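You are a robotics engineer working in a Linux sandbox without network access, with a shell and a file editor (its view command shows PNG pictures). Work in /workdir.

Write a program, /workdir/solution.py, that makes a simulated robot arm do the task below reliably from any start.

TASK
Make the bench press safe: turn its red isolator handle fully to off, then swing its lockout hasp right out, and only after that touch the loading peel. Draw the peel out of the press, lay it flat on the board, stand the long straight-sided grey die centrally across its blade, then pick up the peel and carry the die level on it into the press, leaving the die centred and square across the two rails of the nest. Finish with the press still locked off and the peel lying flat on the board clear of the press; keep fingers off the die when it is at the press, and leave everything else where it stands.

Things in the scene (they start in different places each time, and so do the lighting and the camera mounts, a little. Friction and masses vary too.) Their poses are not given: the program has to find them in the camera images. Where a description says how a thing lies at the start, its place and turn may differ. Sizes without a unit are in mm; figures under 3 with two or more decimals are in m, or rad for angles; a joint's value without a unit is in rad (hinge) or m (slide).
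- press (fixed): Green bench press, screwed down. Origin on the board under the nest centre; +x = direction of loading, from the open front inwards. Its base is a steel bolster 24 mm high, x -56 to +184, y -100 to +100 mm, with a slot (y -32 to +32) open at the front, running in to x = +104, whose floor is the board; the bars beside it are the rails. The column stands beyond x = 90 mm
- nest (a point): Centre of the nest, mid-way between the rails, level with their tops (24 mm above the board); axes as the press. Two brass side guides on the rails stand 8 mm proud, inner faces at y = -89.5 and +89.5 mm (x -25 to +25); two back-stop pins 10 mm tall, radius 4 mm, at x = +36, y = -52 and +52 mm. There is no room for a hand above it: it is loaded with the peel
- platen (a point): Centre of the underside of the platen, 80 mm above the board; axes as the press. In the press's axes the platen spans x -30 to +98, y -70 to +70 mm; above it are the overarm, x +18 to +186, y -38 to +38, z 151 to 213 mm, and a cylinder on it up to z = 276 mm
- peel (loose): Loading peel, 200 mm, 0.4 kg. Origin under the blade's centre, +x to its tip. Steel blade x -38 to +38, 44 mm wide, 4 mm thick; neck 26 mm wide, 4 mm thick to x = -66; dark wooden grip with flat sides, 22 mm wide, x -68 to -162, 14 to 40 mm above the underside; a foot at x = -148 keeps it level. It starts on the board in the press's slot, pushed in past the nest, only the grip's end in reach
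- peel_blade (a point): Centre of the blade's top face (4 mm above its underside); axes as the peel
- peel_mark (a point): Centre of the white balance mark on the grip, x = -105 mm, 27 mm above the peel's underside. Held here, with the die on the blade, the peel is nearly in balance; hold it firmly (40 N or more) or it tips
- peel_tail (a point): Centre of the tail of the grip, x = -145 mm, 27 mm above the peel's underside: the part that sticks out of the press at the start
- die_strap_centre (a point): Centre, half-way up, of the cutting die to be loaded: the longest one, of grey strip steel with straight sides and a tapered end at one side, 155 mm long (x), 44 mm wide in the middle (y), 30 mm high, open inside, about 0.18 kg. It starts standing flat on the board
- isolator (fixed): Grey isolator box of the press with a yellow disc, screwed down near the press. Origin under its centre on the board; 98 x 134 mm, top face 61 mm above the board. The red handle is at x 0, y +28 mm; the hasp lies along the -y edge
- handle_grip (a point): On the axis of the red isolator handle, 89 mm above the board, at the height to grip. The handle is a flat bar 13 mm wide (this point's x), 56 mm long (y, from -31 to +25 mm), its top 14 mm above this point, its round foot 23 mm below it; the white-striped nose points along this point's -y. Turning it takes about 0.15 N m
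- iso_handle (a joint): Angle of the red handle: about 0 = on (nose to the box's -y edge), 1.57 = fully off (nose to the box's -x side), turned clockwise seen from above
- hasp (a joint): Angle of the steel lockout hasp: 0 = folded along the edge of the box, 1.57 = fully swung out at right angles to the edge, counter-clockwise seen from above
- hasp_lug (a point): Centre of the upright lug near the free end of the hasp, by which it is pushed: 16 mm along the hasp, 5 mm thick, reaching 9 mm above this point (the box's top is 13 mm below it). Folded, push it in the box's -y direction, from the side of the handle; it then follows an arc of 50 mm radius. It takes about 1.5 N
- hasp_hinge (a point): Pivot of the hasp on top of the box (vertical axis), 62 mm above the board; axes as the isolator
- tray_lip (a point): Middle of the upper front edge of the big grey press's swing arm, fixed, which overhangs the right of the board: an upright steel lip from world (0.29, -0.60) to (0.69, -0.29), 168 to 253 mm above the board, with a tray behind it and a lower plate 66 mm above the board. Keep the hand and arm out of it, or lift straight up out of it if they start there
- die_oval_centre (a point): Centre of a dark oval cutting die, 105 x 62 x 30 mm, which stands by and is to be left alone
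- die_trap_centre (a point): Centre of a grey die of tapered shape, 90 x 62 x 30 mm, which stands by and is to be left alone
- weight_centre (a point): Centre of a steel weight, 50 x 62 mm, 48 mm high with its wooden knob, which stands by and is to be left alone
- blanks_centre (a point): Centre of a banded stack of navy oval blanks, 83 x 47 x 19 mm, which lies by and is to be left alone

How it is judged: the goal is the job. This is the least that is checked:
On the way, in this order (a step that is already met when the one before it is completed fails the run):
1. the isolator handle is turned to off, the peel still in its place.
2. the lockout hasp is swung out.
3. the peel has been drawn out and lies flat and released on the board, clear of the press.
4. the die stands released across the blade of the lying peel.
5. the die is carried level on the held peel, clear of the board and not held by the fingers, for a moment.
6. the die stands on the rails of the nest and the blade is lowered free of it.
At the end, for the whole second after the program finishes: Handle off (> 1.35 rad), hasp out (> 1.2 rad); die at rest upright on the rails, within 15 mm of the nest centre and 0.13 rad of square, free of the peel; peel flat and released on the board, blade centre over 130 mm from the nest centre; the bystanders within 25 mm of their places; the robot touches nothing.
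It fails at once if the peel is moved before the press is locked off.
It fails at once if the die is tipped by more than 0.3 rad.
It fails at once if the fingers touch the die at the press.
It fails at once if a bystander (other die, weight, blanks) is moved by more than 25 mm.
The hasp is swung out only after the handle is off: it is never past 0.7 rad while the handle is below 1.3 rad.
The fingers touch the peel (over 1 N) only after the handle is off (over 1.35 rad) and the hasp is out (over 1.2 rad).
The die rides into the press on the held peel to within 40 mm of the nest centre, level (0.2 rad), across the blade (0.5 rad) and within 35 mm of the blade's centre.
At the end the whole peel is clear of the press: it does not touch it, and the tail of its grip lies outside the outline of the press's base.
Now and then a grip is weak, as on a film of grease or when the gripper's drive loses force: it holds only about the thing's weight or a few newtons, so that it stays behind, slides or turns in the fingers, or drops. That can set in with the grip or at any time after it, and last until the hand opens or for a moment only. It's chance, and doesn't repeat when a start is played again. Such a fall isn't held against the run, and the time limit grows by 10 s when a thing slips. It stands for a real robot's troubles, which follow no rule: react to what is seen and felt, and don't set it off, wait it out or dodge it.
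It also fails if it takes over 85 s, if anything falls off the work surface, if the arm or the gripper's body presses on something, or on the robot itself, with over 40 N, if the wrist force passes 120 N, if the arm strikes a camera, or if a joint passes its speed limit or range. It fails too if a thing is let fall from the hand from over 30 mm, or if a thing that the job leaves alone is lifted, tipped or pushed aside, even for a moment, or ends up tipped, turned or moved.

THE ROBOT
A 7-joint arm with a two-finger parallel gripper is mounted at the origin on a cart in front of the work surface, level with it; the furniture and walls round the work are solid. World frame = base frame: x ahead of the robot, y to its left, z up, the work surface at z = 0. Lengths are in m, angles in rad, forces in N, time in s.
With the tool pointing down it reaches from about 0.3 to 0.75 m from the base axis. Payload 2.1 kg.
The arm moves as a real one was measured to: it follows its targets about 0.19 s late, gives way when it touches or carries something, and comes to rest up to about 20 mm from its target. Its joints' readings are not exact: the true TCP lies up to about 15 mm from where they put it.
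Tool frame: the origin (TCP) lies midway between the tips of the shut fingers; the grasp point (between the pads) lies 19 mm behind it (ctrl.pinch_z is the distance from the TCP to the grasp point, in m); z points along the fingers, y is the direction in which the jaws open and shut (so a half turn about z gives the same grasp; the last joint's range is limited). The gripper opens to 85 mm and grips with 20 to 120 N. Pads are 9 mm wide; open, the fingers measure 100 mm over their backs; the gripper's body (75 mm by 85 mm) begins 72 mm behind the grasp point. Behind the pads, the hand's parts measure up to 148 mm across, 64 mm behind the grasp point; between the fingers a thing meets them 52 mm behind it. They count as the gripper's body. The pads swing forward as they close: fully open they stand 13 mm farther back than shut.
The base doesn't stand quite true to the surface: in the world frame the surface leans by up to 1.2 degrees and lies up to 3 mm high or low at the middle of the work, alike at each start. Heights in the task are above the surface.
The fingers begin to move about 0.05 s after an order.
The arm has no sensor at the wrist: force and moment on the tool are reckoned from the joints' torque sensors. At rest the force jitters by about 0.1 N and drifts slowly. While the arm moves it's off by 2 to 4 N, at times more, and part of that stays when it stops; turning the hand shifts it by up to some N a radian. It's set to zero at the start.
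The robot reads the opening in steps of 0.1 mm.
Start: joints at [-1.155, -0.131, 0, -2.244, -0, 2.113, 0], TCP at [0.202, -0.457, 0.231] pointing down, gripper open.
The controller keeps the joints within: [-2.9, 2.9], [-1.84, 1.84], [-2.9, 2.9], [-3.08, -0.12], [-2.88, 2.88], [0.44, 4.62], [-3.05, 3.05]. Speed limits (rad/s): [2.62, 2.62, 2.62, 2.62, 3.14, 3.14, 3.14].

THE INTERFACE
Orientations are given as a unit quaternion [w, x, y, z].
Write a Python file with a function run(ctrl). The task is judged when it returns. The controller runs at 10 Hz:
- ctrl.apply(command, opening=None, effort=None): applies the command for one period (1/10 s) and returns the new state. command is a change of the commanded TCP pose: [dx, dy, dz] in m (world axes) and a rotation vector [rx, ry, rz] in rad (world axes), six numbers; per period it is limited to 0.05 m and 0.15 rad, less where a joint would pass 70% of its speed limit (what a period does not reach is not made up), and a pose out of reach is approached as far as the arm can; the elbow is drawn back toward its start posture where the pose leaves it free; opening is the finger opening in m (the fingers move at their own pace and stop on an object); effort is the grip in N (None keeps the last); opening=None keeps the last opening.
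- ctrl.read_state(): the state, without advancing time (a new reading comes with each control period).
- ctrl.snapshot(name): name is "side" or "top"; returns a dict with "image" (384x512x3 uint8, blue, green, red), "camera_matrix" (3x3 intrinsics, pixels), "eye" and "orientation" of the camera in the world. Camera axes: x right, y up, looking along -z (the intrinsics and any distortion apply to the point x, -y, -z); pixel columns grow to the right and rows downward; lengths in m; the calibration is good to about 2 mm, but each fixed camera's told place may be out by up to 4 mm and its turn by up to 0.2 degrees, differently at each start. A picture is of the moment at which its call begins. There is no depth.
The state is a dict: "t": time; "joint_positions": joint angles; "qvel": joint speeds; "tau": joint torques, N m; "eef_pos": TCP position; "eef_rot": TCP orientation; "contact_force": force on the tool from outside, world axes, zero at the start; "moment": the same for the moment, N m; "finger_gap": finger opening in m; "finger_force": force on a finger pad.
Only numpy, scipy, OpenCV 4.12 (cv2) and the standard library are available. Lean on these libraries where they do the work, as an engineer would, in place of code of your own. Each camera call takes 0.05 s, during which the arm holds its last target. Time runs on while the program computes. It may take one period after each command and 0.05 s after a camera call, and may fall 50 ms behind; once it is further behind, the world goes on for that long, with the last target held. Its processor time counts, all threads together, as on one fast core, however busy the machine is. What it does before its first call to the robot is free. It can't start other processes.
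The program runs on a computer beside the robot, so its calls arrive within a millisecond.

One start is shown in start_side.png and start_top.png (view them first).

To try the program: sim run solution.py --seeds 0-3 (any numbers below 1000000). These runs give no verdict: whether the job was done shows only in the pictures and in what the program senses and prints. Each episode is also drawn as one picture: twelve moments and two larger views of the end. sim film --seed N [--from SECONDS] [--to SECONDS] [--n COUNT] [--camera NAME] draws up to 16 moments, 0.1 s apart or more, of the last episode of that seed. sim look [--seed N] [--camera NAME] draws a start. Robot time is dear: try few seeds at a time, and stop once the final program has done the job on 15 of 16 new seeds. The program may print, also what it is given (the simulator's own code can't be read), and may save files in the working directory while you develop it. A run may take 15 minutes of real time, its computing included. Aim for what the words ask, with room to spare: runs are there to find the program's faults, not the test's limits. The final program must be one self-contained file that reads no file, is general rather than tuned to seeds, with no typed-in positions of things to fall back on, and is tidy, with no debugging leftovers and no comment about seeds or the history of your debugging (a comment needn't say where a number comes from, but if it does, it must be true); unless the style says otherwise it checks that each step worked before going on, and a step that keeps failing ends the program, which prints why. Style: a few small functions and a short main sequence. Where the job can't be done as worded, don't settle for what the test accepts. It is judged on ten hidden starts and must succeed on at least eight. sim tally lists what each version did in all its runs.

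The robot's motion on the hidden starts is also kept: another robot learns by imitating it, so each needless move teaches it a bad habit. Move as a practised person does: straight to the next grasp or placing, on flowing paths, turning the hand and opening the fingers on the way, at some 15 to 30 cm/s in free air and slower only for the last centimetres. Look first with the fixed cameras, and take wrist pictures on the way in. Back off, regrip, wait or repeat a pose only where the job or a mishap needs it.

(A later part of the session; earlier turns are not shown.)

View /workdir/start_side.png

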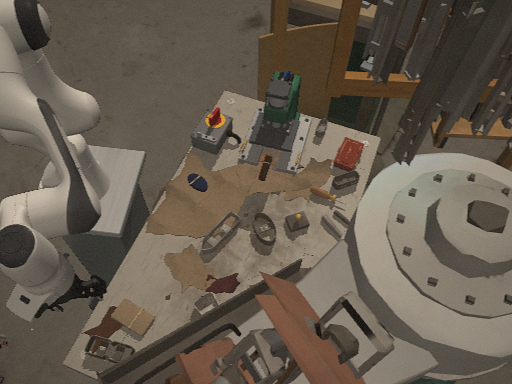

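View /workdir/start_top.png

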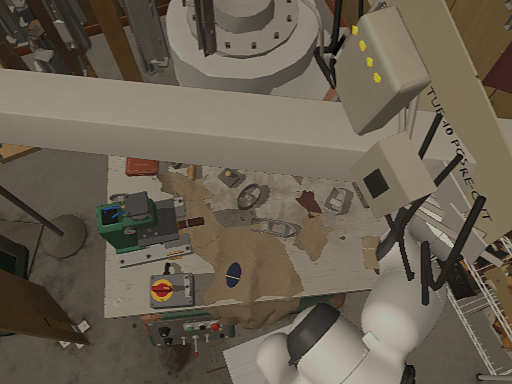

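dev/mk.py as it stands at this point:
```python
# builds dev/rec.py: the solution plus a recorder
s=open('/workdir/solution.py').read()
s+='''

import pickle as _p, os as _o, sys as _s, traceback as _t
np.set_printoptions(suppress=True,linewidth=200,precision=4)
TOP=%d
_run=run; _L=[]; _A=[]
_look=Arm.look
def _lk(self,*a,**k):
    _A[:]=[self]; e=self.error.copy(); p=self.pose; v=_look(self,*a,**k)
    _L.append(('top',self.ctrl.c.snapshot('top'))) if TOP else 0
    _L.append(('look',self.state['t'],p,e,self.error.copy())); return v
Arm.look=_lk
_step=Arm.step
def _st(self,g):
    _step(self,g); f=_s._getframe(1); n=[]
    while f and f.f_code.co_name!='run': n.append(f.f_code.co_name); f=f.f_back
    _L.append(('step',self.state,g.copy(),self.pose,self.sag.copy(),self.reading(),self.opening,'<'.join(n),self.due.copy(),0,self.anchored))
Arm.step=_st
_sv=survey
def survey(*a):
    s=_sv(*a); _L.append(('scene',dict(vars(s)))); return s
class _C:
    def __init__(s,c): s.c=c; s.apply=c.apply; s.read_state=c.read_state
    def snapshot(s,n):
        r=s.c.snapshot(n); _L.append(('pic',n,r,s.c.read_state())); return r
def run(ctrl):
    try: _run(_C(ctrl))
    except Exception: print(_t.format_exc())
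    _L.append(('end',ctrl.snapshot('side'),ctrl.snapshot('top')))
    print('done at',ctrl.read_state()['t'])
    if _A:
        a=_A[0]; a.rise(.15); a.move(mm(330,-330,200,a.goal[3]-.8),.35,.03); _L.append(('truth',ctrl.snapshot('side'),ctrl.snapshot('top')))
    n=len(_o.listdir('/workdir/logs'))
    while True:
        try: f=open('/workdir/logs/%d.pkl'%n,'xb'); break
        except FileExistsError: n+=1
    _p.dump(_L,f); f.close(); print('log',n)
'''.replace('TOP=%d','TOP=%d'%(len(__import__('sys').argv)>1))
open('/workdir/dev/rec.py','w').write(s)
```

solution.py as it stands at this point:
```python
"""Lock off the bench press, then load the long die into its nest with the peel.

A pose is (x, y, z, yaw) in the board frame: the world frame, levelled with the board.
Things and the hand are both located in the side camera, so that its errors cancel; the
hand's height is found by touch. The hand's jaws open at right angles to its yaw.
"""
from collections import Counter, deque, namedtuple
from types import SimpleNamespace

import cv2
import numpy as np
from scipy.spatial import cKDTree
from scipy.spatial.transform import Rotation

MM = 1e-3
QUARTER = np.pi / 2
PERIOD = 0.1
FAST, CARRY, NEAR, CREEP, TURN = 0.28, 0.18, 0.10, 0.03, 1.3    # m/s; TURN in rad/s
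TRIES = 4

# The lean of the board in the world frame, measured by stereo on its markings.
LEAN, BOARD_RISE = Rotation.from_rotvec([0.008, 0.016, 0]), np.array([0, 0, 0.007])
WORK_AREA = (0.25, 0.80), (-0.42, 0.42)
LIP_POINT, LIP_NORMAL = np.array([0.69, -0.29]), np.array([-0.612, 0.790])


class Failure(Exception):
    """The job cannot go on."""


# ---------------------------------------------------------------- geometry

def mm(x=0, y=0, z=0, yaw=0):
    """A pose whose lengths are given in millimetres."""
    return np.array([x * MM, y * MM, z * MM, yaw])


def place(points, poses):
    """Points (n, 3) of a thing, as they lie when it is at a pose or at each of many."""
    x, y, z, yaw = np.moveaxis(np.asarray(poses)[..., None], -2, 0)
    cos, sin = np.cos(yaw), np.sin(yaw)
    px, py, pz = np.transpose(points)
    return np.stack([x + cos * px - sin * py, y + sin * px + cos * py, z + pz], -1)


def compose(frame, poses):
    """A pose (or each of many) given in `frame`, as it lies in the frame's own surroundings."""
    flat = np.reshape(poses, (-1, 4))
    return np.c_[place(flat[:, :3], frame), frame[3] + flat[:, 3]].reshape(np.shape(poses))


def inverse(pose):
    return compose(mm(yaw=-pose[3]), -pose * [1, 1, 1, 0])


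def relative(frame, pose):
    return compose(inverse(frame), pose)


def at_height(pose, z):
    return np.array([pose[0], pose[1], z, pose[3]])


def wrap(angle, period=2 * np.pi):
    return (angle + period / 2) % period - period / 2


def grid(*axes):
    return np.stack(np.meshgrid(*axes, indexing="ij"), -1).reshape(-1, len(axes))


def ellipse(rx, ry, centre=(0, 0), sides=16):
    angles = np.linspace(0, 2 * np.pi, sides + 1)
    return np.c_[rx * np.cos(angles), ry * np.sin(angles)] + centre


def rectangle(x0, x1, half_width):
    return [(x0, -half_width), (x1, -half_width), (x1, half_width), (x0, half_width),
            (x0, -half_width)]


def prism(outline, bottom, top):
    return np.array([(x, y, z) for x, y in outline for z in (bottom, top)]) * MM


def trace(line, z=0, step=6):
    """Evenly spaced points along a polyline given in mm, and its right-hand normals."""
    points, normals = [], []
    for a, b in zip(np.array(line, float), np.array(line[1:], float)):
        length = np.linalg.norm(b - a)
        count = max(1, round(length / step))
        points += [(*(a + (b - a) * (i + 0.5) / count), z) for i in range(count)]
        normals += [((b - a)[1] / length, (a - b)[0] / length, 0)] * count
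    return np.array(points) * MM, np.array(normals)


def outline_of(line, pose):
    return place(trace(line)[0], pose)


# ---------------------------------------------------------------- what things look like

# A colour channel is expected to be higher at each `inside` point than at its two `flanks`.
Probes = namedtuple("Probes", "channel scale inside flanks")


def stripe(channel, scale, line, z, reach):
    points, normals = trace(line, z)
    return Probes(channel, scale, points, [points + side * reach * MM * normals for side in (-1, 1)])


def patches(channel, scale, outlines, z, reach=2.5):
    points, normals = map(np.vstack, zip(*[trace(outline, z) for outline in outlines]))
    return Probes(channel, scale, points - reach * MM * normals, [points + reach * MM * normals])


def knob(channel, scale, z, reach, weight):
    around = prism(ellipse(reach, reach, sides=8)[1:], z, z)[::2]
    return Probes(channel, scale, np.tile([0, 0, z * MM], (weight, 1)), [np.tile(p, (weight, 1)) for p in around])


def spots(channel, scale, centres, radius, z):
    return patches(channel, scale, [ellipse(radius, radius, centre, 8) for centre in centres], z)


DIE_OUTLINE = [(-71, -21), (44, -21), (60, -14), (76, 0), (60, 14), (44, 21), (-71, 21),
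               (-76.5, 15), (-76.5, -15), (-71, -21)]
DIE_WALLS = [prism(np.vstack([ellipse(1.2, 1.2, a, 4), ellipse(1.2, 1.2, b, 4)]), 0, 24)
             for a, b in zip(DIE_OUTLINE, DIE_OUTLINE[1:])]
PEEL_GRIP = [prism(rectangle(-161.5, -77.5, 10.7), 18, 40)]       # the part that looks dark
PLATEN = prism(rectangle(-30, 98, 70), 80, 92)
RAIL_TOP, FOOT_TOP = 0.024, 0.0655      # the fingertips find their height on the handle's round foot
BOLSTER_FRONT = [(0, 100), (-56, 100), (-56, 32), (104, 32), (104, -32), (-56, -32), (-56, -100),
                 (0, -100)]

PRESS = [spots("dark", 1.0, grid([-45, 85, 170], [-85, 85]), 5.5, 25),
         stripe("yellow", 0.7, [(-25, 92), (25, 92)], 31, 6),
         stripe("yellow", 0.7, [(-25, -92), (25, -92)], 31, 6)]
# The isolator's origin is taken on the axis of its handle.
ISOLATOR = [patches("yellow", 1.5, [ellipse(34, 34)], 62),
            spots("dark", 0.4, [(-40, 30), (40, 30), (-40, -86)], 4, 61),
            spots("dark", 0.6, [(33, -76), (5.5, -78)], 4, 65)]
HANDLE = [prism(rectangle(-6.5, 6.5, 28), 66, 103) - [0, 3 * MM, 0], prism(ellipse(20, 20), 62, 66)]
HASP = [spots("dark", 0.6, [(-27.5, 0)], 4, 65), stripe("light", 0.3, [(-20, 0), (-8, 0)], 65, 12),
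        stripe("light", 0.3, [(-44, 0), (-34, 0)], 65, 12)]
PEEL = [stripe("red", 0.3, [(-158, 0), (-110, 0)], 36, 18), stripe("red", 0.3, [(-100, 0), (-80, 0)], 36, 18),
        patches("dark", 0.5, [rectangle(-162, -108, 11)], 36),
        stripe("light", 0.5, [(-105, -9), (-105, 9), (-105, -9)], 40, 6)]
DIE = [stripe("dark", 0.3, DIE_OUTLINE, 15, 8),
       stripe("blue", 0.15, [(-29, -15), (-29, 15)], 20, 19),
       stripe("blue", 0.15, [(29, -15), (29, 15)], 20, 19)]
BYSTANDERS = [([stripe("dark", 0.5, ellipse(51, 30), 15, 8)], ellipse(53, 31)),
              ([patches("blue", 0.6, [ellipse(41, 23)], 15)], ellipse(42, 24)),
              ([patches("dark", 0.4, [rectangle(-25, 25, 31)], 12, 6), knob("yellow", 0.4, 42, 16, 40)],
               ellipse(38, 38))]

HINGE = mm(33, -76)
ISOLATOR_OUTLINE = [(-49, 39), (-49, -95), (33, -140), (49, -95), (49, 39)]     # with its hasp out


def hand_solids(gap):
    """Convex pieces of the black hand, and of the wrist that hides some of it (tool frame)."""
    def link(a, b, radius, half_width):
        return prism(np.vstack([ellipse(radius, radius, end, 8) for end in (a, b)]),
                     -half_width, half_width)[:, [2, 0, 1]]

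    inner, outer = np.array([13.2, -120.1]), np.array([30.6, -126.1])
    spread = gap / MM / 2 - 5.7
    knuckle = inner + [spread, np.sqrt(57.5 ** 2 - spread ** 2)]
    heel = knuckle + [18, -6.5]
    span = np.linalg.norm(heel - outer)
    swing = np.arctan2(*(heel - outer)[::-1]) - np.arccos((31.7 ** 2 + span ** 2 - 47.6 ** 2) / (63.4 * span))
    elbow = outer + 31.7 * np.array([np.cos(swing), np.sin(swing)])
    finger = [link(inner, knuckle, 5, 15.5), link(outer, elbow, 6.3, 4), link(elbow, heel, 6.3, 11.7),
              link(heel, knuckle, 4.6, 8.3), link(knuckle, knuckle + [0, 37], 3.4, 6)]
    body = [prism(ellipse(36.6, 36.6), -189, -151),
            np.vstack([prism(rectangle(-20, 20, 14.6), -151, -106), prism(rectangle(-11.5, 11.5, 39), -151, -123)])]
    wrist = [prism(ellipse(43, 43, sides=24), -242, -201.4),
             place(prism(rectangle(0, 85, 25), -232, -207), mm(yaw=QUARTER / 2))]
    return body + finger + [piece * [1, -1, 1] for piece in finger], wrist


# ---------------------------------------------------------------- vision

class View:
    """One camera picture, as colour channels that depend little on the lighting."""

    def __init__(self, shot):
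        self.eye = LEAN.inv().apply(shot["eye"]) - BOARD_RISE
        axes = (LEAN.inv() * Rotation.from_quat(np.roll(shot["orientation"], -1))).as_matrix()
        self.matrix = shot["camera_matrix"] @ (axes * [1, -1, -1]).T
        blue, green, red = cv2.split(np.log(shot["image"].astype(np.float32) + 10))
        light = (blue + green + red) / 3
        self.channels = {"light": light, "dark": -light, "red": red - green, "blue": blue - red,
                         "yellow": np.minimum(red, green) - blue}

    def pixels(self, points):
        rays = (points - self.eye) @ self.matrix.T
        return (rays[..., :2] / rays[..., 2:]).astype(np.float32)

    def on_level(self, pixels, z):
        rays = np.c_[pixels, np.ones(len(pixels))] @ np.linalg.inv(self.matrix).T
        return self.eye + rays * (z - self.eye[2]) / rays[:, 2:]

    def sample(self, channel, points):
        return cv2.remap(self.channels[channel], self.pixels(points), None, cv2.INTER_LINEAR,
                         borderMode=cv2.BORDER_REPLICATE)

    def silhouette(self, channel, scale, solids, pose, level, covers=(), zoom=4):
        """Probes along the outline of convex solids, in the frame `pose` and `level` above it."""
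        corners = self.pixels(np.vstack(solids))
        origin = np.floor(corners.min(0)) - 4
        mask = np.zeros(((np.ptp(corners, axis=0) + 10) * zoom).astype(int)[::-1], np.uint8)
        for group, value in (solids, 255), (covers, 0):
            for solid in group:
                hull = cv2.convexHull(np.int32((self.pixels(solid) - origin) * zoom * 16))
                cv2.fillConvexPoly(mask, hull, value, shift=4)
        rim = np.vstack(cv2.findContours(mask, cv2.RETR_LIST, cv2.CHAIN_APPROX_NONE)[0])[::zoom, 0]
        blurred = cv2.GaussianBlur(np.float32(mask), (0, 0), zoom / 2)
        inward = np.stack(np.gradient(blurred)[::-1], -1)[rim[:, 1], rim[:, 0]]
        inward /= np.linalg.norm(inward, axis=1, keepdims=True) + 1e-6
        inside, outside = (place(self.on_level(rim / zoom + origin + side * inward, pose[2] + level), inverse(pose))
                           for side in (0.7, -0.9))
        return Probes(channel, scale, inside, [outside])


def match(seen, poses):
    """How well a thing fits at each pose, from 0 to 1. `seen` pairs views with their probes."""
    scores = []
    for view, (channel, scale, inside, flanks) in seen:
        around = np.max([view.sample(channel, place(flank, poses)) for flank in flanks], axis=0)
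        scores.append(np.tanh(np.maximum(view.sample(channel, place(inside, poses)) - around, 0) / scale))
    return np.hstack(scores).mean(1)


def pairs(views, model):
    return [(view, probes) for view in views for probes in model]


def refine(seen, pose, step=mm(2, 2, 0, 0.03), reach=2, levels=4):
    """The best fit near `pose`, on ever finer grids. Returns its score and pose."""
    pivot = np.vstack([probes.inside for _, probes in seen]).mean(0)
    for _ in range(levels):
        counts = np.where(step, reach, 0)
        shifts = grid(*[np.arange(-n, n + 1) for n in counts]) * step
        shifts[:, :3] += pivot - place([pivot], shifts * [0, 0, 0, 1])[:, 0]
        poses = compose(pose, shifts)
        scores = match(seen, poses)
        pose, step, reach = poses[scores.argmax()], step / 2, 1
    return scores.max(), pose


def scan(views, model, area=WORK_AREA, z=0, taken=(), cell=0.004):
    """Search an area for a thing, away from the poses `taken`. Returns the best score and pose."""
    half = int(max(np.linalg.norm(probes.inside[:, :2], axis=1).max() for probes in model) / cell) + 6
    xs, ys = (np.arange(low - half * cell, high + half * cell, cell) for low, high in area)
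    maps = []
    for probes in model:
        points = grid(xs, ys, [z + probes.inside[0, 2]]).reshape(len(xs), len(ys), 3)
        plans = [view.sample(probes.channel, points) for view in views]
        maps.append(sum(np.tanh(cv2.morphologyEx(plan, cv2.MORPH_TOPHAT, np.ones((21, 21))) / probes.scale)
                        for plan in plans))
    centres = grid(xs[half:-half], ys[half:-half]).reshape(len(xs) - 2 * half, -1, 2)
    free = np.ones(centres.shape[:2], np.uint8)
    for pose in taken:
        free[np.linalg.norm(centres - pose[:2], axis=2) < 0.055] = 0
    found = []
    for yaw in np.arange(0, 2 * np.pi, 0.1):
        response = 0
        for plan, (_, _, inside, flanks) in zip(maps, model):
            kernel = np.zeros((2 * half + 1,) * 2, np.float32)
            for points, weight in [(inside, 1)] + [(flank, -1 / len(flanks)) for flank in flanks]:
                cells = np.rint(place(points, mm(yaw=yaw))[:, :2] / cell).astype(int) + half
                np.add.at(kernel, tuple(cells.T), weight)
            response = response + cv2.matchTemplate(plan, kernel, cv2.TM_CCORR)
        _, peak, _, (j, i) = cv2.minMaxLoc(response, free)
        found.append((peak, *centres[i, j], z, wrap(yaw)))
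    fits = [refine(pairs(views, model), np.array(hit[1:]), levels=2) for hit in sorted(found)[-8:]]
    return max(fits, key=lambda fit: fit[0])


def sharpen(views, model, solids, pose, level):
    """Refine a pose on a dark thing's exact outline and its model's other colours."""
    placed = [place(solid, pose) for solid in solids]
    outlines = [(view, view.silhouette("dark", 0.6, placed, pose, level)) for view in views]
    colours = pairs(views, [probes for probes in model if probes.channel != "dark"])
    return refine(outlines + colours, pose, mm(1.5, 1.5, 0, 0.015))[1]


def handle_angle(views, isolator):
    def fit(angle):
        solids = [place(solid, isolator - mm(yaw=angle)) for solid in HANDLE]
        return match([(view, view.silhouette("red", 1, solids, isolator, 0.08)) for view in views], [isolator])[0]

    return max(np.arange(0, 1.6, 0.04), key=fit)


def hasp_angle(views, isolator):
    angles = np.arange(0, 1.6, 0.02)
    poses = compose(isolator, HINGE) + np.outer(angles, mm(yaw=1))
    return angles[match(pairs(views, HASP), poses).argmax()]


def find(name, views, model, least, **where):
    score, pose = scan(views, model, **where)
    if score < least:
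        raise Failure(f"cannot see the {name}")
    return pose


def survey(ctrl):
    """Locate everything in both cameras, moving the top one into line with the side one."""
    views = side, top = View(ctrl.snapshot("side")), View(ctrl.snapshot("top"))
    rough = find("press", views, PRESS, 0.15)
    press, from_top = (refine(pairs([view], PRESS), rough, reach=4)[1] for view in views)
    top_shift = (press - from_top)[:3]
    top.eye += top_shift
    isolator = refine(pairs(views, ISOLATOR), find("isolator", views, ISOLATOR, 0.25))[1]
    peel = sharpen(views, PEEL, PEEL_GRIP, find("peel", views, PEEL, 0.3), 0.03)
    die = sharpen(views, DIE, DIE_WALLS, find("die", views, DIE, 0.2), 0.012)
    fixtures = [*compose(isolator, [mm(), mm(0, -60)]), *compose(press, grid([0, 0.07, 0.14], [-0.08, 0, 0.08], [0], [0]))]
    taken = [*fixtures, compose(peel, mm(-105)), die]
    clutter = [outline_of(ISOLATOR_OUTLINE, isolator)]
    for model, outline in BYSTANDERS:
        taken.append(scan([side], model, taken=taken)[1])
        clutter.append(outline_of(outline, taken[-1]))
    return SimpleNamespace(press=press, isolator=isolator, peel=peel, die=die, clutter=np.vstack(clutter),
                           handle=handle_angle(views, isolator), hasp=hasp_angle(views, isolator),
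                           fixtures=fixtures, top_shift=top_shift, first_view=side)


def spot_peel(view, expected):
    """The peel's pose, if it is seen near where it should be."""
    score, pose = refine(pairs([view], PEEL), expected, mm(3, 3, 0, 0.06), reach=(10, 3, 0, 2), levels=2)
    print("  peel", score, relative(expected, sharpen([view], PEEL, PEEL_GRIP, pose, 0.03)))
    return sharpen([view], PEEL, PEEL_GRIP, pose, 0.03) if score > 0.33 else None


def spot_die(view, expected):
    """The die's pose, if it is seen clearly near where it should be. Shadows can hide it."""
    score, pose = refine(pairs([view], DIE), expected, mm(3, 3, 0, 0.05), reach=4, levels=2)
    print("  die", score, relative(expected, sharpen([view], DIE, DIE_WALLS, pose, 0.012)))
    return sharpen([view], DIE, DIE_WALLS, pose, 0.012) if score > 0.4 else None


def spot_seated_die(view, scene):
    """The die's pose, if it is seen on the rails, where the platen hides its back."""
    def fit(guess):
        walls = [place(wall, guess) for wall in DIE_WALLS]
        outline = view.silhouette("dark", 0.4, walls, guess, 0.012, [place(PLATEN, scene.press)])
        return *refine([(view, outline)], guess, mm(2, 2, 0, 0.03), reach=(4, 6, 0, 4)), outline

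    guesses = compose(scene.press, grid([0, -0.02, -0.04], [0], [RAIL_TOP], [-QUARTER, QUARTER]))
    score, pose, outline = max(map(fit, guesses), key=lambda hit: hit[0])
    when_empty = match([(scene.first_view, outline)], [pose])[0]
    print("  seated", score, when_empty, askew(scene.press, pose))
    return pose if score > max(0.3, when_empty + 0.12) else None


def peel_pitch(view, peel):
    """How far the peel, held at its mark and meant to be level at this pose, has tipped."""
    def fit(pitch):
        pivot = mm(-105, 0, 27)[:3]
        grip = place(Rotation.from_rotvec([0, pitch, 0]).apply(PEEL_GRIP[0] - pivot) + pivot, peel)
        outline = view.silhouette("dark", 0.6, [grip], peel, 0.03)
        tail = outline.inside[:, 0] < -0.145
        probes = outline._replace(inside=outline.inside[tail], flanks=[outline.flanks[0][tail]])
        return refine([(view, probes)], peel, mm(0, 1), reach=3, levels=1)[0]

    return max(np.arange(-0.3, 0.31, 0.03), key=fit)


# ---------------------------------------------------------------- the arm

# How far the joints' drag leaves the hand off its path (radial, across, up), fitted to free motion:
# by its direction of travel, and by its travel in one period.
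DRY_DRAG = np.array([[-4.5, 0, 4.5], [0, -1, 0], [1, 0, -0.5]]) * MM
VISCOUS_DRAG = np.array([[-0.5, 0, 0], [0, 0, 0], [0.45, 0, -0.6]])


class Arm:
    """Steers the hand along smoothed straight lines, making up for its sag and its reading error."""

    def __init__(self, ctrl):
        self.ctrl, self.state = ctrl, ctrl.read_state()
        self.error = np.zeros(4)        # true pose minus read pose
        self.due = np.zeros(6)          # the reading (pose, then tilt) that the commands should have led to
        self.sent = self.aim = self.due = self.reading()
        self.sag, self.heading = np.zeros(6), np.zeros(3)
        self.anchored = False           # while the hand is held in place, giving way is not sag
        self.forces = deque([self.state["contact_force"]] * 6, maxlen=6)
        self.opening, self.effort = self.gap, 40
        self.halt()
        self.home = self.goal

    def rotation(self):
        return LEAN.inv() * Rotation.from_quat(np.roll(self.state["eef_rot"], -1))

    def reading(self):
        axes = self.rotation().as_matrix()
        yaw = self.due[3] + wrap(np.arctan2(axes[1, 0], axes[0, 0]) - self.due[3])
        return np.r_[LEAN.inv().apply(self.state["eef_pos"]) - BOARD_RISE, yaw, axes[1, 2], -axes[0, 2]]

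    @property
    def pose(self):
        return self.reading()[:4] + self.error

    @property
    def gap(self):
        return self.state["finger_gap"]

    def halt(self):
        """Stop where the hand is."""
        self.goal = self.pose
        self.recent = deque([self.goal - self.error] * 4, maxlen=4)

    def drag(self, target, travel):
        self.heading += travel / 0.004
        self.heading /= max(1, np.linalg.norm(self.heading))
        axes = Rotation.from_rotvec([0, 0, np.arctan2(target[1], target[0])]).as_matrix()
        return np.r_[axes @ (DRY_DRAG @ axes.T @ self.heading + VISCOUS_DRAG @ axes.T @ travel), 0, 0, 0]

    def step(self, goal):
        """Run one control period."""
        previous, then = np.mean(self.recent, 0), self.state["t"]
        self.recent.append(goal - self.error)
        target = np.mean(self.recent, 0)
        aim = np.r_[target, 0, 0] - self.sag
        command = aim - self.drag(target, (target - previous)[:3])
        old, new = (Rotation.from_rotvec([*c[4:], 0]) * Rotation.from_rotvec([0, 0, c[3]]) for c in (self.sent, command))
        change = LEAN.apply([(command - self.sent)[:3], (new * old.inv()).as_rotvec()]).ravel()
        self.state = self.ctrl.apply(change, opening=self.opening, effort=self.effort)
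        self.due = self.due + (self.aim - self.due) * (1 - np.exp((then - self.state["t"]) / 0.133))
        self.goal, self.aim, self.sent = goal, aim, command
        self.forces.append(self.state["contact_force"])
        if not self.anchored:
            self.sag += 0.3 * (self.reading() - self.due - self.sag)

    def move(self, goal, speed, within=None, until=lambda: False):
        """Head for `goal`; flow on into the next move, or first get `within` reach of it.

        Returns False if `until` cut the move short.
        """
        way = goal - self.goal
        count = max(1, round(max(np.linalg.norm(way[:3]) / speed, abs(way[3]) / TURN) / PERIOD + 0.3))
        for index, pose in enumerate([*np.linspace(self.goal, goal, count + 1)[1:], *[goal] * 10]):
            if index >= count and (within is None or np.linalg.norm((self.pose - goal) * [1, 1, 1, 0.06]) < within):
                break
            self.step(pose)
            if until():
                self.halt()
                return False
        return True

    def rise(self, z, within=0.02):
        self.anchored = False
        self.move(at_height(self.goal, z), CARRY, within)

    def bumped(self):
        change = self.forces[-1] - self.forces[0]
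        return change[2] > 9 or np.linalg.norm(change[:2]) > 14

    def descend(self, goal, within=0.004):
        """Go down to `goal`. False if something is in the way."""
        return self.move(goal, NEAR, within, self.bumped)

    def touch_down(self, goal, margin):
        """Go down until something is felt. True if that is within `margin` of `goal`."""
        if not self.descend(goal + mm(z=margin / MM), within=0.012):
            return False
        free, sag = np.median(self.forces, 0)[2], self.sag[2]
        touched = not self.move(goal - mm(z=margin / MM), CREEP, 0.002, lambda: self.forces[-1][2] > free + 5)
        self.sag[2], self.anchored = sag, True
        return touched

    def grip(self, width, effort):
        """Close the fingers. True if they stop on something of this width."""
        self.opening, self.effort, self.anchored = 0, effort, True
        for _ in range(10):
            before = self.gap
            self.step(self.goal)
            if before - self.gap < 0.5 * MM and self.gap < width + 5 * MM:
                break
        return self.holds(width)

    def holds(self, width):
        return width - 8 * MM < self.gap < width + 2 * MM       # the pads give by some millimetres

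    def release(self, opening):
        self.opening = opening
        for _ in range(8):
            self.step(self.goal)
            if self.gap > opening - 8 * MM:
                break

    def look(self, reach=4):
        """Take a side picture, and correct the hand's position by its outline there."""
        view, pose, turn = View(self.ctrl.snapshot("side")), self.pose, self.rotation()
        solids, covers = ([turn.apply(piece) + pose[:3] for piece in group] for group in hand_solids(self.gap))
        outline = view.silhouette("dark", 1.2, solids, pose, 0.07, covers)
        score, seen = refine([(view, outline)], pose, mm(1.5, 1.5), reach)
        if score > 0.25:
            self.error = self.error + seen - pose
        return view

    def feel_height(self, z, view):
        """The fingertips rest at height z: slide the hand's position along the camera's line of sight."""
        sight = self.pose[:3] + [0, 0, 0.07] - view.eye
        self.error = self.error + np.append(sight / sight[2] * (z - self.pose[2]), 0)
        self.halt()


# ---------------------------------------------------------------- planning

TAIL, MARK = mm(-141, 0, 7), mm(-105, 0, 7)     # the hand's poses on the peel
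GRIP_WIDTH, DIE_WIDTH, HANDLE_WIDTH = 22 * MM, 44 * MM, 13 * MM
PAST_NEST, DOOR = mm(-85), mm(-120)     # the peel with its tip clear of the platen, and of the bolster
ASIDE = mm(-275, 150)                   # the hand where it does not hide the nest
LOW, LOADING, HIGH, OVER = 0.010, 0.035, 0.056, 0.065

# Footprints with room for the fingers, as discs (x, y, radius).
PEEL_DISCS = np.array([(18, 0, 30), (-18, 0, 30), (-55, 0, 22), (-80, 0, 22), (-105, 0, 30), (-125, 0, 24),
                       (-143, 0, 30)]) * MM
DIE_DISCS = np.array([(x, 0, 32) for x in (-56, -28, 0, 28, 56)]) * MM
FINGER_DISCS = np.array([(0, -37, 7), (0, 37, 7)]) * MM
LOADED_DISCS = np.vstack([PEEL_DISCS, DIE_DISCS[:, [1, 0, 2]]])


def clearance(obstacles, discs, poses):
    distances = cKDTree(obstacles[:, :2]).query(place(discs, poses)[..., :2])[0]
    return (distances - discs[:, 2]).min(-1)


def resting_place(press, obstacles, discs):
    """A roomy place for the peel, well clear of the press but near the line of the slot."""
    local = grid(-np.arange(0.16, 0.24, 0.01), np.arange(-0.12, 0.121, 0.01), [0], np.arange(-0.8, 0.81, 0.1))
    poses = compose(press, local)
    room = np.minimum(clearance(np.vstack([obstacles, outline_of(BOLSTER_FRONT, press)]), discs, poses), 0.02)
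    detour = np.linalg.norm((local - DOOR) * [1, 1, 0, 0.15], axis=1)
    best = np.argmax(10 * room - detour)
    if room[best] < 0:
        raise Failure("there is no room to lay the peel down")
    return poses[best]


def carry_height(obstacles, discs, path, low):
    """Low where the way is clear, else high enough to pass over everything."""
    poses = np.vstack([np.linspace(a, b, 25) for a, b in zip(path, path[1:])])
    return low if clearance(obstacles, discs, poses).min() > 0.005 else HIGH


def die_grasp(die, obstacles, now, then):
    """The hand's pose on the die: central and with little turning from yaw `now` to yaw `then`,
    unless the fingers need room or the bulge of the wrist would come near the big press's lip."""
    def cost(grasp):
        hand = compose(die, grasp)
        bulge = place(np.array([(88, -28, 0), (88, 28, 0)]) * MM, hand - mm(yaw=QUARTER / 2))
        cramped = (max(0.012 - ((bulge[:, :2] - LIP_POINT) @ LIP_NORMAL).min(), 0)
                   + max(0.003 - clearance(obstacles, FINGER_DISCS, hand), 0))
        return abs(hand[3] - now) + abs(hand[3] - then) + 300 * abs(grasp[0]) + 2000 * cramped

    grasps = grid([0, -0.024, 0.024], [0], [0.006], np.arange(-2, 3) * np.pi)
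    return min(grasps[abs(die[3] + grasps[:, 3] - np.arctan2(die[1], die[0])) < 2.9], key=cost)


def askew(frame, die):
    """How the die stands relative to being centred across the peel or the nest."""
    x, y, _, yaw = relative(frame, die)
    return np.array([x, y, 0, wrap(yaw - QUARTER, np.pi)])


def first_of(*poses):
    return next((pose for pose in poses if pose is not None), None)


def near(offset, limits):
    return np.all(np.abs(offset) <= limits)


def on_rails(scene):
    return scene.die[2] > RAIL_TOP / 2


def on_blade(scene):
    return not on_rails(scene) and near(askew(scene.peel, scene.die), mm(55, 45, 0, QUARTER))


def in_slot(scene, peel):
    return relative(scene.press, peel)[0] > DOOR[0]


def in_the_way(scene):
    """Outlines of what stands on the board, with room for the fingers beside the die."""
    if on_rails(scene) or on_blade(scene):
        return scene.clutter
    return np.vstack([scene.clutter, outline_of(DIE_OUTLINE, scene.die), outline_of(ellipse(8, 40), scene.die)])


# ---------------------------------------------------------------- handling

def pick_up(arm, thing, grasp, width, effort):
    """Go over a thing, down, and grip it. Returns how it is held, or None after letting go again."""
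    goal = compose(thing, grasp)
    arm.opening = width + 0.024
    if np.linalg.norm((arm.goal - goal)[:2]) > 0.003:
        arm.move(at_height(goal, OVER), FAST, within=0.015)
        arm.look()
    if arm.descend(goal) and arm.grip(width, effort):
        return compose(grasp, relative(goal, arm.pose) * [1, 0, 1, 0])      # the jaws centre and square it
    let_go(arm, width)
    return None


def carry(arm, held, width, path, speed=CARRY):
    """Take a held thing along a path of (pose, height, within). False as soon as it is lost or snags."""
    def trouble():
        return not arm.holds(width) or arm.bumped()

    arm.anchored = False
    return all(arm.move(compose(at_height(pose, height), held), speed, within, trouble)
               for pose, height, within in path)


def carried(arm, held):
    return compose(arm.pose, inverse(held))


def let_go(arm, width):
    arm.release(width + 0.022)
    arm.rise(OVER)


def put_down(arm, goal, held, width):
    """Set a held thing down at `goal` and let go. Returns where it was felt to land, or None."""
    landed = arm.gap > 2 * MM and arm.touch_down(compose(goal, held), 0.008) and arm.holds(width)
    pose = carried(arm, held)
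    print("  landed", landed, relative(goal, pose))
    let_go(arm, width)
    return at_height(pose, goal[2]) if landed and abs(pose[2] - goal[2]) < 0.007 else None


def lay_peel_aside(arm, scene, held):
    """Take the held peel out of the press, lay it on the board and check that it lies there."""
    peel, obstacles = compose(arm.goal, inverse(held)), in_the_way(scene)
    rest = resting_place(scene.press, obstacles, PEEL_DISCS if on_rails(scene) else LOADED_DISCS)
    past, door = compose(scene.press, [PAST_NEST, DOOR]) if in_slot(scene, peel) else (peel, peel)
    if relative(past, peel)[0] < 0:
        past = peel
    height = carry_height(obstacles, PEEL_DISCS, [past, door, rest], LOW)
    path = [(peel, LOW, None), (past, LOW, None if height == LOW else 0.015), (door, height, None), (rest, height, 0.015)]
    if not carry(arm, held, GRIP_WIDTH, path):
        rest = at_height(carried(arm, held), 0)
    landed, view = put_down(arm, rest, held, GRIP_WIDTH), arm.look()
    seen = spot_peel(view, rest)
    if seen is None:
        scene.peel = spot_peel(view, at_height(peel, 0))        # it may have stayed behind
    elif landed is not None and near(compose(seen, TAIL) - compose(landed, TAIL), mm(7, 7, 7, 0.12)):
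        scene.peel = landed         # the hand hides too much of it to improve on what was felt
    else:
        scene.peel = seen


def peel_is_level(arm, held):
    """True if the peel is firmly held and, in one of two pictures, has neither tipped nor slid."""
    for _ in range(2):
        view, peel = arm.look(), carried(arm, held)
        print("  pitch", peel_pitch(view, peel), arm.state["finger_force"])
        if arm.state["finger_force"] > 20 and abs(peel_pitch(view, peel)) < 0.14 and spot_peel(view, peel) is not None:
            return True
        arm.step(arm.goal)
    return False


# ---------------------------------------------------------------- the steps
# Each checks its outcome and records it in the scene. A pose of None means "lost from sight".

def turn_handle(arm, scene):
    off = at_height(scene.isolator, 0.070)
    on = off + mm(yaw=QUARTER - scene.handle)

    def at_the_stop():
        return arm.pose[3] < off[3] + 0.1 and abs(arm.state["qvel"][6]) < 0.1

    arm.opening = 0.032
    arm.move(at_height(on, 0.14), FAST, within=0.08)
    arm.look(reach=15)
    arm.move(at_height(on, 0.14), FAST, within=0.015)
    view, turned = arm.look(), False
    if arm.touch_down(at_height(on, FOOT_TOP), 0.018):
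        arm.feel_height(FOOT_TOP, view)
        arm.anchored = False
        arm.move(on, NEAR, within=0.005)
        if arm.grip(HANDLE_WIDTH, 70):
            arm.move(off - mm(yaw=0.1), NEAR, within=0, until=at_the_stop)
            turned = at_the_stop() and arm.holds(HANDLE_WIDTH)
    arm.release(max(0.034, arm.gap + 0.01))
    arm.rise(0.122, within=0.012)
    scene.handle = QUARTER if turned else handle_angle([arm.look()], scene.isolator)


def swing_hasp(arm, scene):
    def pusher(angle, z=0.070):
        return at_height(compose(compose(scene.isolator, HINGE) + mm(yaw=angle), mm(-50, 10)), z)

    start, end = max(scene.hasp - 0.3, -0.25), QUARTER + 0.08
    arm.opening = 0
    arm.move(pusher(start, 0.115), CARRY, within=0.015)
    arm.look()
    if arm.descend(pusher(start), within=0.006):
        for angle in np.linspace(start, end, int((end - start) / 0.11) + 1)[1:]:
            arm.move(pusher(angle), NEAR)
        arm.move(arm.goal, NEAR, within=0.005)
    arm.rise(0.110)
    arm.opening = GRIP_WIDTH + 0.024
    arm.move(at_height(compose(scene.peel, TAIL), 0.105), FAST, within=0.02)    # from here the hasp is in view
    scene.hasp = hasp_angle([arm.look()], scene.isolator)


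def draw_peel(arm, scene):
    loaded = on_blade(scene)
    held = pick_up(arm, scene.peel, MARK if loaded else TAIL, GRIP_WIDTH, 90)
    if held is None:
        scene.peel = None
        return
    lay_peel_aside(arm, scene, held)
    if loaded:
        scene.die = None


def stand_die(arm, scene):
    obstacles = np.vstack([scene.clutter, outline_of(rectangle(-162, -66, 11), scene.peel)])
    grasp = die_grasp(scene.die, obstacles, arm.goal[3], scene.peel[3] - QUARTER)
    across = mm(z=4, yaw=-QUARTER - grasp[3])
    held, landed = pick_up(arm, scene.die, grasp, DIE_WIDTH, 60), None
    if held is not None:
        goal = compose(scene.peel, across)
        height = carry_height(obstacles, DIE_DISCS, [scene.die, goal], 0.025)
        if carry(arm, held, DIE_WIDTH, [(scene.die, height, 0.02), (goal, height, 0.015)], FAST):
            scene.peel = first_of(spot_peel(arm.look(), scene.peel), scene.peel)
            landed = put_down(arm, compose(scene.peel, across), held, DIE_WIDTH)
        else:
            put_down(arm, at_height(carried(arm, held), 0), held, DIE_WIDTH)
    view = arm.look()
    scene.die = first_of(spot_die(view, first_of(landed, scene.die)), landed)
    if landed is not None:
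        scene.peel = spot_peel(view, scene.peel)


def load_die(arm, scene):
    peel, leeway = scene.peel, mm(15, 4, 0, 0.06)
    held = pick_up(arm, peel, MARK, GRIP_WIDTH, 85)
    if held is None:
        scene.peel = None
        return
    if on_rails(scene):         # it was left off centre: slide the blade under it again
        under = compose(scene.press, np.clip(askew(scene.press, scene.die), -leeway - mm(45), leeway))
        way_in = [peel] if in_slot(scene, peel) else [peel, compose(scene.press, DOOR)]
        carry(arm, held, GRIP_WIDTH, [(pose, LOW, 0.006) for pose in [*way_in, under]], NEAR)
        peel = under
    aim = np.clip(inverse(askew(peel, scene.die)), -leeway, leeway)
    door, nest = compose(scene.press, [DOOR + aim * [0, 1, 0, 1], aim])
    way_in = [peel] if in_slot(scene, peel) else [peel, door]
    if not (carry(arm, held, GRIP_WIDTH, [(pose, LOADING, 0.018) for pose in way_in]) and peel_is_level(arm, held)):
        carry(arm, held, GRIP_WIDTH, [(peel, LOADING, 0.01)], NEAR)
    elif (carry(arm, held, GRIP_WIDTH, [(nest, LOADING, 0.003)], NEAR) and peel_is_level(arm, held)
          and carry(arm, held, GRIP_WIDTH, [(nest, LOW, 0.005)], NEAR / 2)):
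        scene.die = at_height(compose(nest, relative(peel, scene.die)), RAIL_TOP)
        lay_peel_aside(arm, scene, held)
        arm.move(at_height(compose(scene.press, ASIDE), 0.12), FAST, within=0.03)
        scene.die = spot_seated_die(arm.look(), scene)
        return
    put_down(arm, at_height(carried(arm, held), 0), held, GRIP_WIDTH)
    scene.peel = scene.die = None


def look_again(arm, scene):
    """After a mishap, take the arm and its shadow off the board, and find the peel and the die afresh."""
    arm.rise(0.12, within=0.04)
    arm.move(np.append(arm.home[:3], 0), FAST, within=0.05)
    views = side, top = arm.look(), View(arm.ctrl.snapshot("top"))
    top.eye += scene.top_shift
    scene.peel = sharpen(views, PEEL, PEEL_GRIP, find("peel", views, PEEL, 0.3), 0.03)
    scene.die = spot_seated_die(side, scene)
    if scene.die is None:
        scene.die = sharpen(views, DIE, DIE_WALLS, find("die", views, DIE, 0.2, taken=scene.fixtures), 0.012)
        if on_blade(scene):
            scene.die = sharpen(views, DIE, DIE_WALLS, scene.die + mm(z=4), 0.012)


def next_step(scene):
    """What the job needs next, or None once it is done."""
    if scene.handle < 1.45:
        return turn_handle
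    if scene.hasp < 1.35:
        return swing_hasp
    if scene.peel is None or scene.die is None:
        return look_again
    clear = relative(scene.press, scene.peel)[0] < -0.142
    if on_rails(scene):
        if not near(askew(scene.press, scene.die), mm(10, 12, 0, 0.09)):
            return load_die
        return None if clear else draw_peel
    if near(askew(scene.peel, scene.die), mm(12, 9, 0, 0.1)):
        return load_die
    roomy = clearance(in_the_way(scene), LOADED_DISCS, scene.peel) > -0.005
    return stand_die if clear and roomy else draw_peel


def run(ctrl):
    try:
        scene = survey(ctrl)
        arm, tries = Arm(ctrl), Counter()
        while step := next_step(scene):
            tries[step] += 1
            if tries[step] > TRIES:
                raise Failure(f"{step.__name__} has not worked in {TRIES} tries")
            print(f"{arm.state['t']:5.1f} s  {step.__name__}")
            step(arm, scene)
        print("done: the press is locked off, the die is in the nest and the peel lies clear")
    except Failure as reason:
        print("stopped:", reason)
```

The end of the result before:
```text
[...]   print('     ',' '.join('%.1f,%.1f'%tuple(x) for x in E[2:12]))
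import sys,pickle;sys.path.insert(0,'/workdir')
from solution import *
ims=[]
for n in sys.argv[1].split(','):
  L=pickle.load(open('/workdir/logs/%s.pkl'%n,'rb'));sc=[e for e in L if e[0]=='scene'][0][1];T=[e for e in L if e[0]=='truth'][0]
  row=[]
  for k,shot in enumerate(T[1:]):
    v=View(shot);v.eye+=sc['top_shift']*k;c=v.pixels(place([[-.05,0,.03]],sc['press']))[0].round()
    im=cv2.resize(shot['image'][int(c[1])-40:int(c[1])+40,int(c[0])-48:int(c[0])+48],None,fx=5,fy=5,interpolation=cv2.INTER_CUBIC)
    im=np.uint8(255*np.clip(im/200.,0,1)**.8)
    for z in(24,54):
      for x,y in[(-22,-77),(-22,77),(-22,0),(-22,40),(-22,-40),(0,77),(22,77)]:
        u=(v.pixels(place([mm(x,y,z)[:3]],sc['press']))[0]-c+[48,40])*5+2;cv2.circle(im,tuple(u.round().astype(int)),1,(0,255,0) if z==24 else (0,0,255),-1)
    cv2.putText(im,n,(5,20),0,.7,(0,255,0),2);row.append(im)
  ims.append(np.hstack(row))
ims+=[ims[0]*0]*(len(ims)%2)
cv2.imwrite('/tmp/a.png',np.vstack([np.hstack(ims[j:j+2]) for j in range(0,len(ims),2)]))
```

```bash
cd /workdir && sed -n 788,850p solution.py; cat dev/pics.py dev/show.py; sim tally
```

```text


def next_step(scene):
    """What the job needs next, or None once it is done."""
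    if scene.handle < 1.45:
        return turn_handle
    if scene.hasp < 1.35:
        return swing_hasp
    if scene.peel is None or scene.die is None:
        return look_again
    clear = relative(scene.press, scene.peel)[0] < -0.142
    if on_rails(scene):
        if not near(askew(scene.press, scene.die), mm(10, 12, 0, 0.09)):
            return load_die
        return None if clear else draw_peel
    if near(askew(scene.peel, scene.die), mm(12, 9, 0, 0.1)):
        return load_die
    roomy = clearance(in_the_way(scene), LOADED_DISCS, scene.peel) > -0.005
    return stand_die if clear and roomy else draw_peel


def run(ctrl):
    try:
        scene = survey(ctrl)
        arm, tries = Arm(ctrl), Counter()
        while step := next_step(scene):
            tries[step] += 1
            if tries[step] > TRIES:
                raise Failure(f"{step.__name__} has not worked in {TRIES} tries")
            print(f"{arm.state['t']:5.1f} s  {step.__name__}")
            step(arm, scene)
        print("done: the press is locked off, the die is in the nest and the peel lies clear")
    except Failure as reason:
        print("stopped:", reason)
import sys,pickle;sys.path.insert(0,'/workdir')
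from solution import *
ims=[];t0=float(sys.argv[2]) if len(sys.argv)>2 else 0
def crop(shot,p,txt):
    u=View(shot).pixels(p);im=cv2.resize(cv2.getRectSubPix(shot['image'],(130,130),tuple(np.round(u)+.5)),None,fx=3,fy=3,interpolation=cv2.INTER_CUBIC)
    im=np.uint8(255*(im/255.)**.7);cv2.putText(im,txt,(5,20),0,.6,(0,255,0),2);return im
for n in sys.argv[1].split(','):
  L=pickle.load(open('/workdir/logs/%s.pkl'%n,'rb'));top=None
  for e in L:
    if e[0]=='scene': sc=e[1]
    if e[0]=='pic': shot=e[2]
    if e[0]=='top': top=e[1]
    if e[0]=='look' and e[1]>=t0:
        ims.append(crop(shot,e[2][:3]+[0,0.05,0.02],'%.1f'%e[1]))
        if top: ims.append(crop(top,e[2][:3]+[0,0.08,0.02],'%.1f'%e[1]))
    if e[0]=='end': ims+=[crop(s,sc['press'][:3]-[0,.1,0],'end '+n) for s in e[1:]]
ims=ims[-25:];ims+=[ims[0]*0]*(-len(ims)%5)
cv2.imwrite('/tmp/a.png',np.vstack([np.hstack(ims[j:j+5]) for j in range(0,len(ims),5)]))
import sys,pickle,numpy as np
L=pickle.load(open('/workdir/logs/%s.pkl'%sys.argv[1],'rb'));a,b,k=(list(map(float,sys.argv[2:]))+[0,99,1][len(sys.argv)-2:])
f=lambda v,s=1,w=6,p=1:' '.join('%*.*f'%(w,p,x*s) for x in v)
for i,e in enumerate(L):
    if e[0]=='look' and a<=e[1]<=b: print('LOOK',round(e[1],2),f(e[2][:3],1000),'err',f(e[4][:3],1000))
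    if e[0]=='step' and a<=e[1]['t']<=b and k and i%k==0:
        s=e[1];print('%.1f'%s['t'],f(e[3][:3],1000,4,0),'%5.2f |'%e[3][3],f((e[3]-e[2])[:3],1000,5),'%5.2f|'%(e[3]-e[2])[3],f(e[5][4:],57,4),'F',f(s['contact_force'],1,5),'M',f(s['moment'],1,5,2),'g %.1f %.0f'%(s['finger_gap']*1000,s['finger_force']),e[7][:30])
version 1, dev/grab.py: 1 runs, on seeds 0; peak wrist force 0 N, highest fall 0 mm, largest shift of a thing to be left alone 0 mm
version 2, dev/grab.py: 19 runs, on seeds 1-19; peak wrist force 0 N, highest fall 0 mm, largest shift of a thing to be left alone 0 mm
version 3, dev/ex1.py: 1 runs, on seeds 0; peak wrist force 1 N, highest fall 0 mm, largest shift of a thing to be left alone 0 mm
version 4, dev/rec.py: 1 runs, on seeds 0; peak wrist force 12 N, highest fall 0 mm, largest shift of a thing to be left alone 0 mm
version 5, dev/rec.py: 1 runs, on seeds 3; peak wrist force 13 N, highest fall 1 mm, largest shift of a thing to be left alone 0 mm
version 6, dev/rec.py: 2 runs, on seeds 2-3; peak wrist force 15 N, highest fall 0 mm, largest shift of a thing to be left alone 0 mm
version 7, dev/rec.py: 4 runs, on seeds 4-7; peak wrist force 13 N, highest fall 0 mm, largest shift of a thing to be left alone 0 mm
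version 8, dev/rec.py: 4 runs, on seeds 14-17; peak wrist force 12 N, highest fall 0 mm, largest shift of a thing to be left alone 0 mm
The program as it stands hasn't run.
```

```bash
cd /workdir && cp solution.py dev/sol_v8.py && python3 - <<'EOF'
s=open('solution.py').read()
def rep(a,b):
    global s
    assert s.count(a)==1,(s.count(a),a)
    s=s.replace(a,b)
rep('''    print("  peel", score, relative(expected, sharpen([view], PEEL, PEEL_GRIP, pose, 0.03)))
''','')
rep('''    """The die's pose, if it is seen clearly near where it should be. Shadows can hide it."""
    score, pose = refine(pairs([view], DIE), expected, mm(3, 3, 0, 0.05), reach=4, levels=2)
    print("  die", score, relative(expected, sharpen([view], DIE, DIE_WALLS, pose, 0.012)))
    return sharpen([view], DIE, DIE_WALLS, pose, 0.012) if score > 0.4 else None
''','''    """The die's pose, if it is seen near where it should be."""
    outline = view.silhouette("dark", 0.4, [place(wall, expected) for wall in DIE_WALLS], expected, 0.012)
    score, pose = refine(pairs([view], [outline, *DIE[1:]]), expected, reach=5)
    return pose if score > 0.35 else None
''')
rep('''    print("  seated", score, when_empty, askew(scene.press, pose))
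''','')
rep('''    print("  landed", landed, relative(goal, pose))
''','')
rep('''        print("  pitch", peel_pitch(view, peel), arm.state["finger_force"])
        if arm.state["finger_force"] > 20 and abs(peel_pitch(view, peel)) < 0.14 and spot_peel(view, peel) is not None:
            return True
''','''        seen = spot_peel(view, peel)
        in_place = seen is not None and abs(relative(peel, seen)[0]) < 0.007
        if in_place and arm.state["finger_force"] > 20 and peel_pitch(view, peel) < 0.14:
            return True
''')
rep('''"""How far the peel, held at its mark and meant to be level at this pose, has tipped."""''','''"""How far the blade has dipped, the peel being held at its mark and meant to be level at this pose."""''')
rep('''            scene.peel = first_of(spot_peel(arm.look(), scene.peel), scene.peel)
            landed''','''            view, die = arm.look(), carried(arm, held)
            scene.peel = first_of(spot_peel(view, scene.peel), scene.peel)
            held = relative(first_of(spot_die(view, die), die), arm.pose)       # it may have shifted in the fingers
            landed''')
rep('''    scene.die = first_of(spot_die(view, first_of(landed, scene.die)), landed)
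''','''    scene.die = spot_die(view, first_of(landed, scene.die))
''')
open('solution.py','w').write(s)

m=open('dev/mk.py').read()
m=m.replace('''class _C:
    def __init__(s,c): s.c=c; s.apply=c.apply; s.read_state=c.read_state
''','''def _w(name,fmt):
    f=globals()[name]
    def g(*a):
        r=f(*a); print('     ',name,None if r is None else fmt(a,r)); return r
    globals()[name]=g
_u=lambda p:(p*[1000,1000,1000,100]).round()
_w('spot_peel',lambda a,r:_u(relative(a[1],r)));_w('spot_die',lambda a,r:_u(relative(a[1],r)))
_w('spot_seated_die',lambda a,r:_u(askew(a[1].press,r)));_w('peel_pitch',lambda a,r:round(r,2))
_w('put_down',lambda a,r:_u(relative(a[1],r)))
INJ=@INJ@
class _C:
    def __init__(s,c): s.c=c; s.read_state=c.read_state; s.t0=None; s.over=False; s.inj=None
    def apply(s,cmd,opening=None,effort=None):
        if s.inj is None:
            s.inj=()
            while INJ:
                try: open('/workdir/dev/inj/%d'%(k:=len(_o.listdir('/workdir/dev/inj'))),'x').close(); s.inj=INJ[k%len(INJ)]; print('INJECT',s.inj); break
                except FileExistsError: pass
        if s.inj and not s.over:
            step,delay,dur,width=s.inj
            f=_s._getframe(1); n=[]
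            while f: n.append(f.f_code.co_name); f=f.f_back
            t=s.c.read_state()['t']
            if s.t0 is None and step in n and 'grip' in n: s.t0=t
            if s.t0 is not None and t>=s.t0+delay:
                if opening>0 or t>s.t0+delay+dur: s.over=True
                else: opening,effort=width,20
        return s.c.apply(cmd,opening=opening,effort=effort)
''')
m=m.replace("open('/workdir/dev/rec.py'","s=s.replace('@INJ@',__import__('os').environ.get('INJ','[]'))\nopen('/workdir/dev/rec.py'")
open('dev/mk.py','w').write(m)
EOF
mkdir -p dev/inj; python3 dev/mk.py && sim run dev/rec.py --seeds 100-103
```

```text
seed 100: ran (44.17 s, 1.12 s of it while the program computed)
  peaks (forces smoothed over 0.04 s; joint_speed as a share of its limit): {'wrist_N': 10.29, 'joint_speed': 0.48}
  printed:
      1.1 s  turn_handle
      9.6 s  swing_hasp
     14.7 s  draw_peel
          put_down [ 1. -4.  0. -1.]
          spot_peel [ 2. -3.  0. -2.]
     22.6 s  stand_die
          spot_peel [ 2. -0.  0. -2.]
          spot_die [ 2.  4.  0. -0.]
          put_down [ 0.  0.  0. -0.]
          spot_die [1. 0. 0. 1.]
          spot_peel [-0. -0.  0. -0.]
     29.5 s  load_die
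          spot_peel [ 1. 10.  0.  4.]
          peel_pitch 0.09
          spot_peel [ 1.  0.  0. -1.]
          peel_pitch 0.03
          put_down [2. 0. 0. 0.]
          spot_peel [8. 3. 0. 0.]
          spot_seated_die [ 2.  1.  0. -3.]
    done: the press is locked off, the die is in the nest and the peel lies clear
    done at 41.0667
    log 15
seed 101: ran (42.08 s, 1.13 s of it while the program computed)
  peaks (forces smoothed over 0.04 s; joint_speed as a share of its limit): {'wrist_N': 11.46, 'joint_speed': 0.46}
  printed:
      1.0 s  turn_handle
      9.4 s  swing_hasp
     14.6 s  draw_peel
          put_down [3. 2. 0. 1.]
          spot_peel [5. 7. 0. 2.]
     19.8 s  stand_die
          spot_peel [ 3. -0.  0. -2.]
          spot_die [-1.  1.  0. -5.]
          put_down [ 2.  1.  0. -0.]
          spot_die [-3.  2.  0.  0.]
          spot_peel [ 1. -1.  0. -1.]
     27.6 s  load_die
          spot_peel [1. 3. 0. 1.]
          peel_pitch -0.03
          spot_peel [-1.  4.  0.  2.]
          peel_pitch -0.03
          put_down [3. 0. 0. 0.]
          spot_peel [5. 2. 0. 0.]
          spot_seated_die [-3.  3.  0.  0.]
    done: the press is locked off, the die is in the nest and the peel lies clear
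    done at 38.9833
    log 14
seed 102: ran (41.25 s, 1.1 s of it while the program computed)
  peaks (forces smoothed over 0.04 s; joint_speed as a share of its limit): {'wrist_N': 11.29, 'joint_speed': 0.48}
  printed:
      1.0 s  turn_handle
      9.6 s  swing_hasp
     14.8 s  draw_peel
          put_down [ 3. -0.  0.  1.]
          spot_peel [1. 7. 0. 2.]
     20.1 s  stand_die
          spot_peel [-1.  3.  0. -1.]
          spot_die [ 9. -2.  0. -4.]
          put_down [ 1. -1.  0. -0.]
          spot_die [-0.  1.  0.  2.]
          spot_peel [-0. -2.  0. -2.]
     27.1 s  load_die
          spot_peel [ 0. -0.  0. -2.]
          peel_pitch -0.0
          spot_peel [-0.  1.  0. -1.]
          peel_pitch -0.06
          put_down [2. 0. 0. 0.]
          spot_peel [ 5.  2.  0. -1.]
          spot_seated_die [-3.  1.  0. -2.]
    done: the press is locked off, the die is in the nest and the peel lies clear
    done at 38.25
    log 12
seed 103: ran (41.93 s, 0.97 s of it while the program computed)
  peaks (forces smoothed over 0.04 s; joint_speed as a share of its limit): {'wrist_N': 12.61, 'joint_speed': 0.51}
  printed:
      1.0 s  turn_handle
      9.4 s  swing_hasp
     14.5 s  draw_peel
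          put_down [2. 1. 0. 1.]
          spot_peel [4. 7. 0. 1.]
     20.0 s  stand_die
          spot_peel [ 2. -0.  0. -3.]
          spot_die [ 8. -2.  0. -2.]
          put_down [-1. -1.  0. -1.]
          spot_die [1. 1. 0. 1.]
          spot_peel [1. 1. 0. 0.]
     27.6 s  load_die
          spot_peel [-2.  1.  0. -3.]
          peel_pitch 0.06
          spot_peel [-2. -1.  0. -3.]
          peel_pitch -0.06
          put_down [ 2. -0.  0.  0.]
          spot_peel [ 2. -2.  0. -5.]
          spot_seated_die [-4.  1.  0. -2.]
    done: the press is locked off, the die is in the nest and the peel lies clear
    done at 38.825
    log 13
seed 100 drawn, picture: /workdir/pics/film_37_100.png
seed 101 drawn, picture: /workdir/pics/film_37_101.png
seed 102 drawn, picture: /workdir/pics/film_37_102.png
seed 103 drawn, picture: /workdir/pics/film_37_103.png
4 run
```

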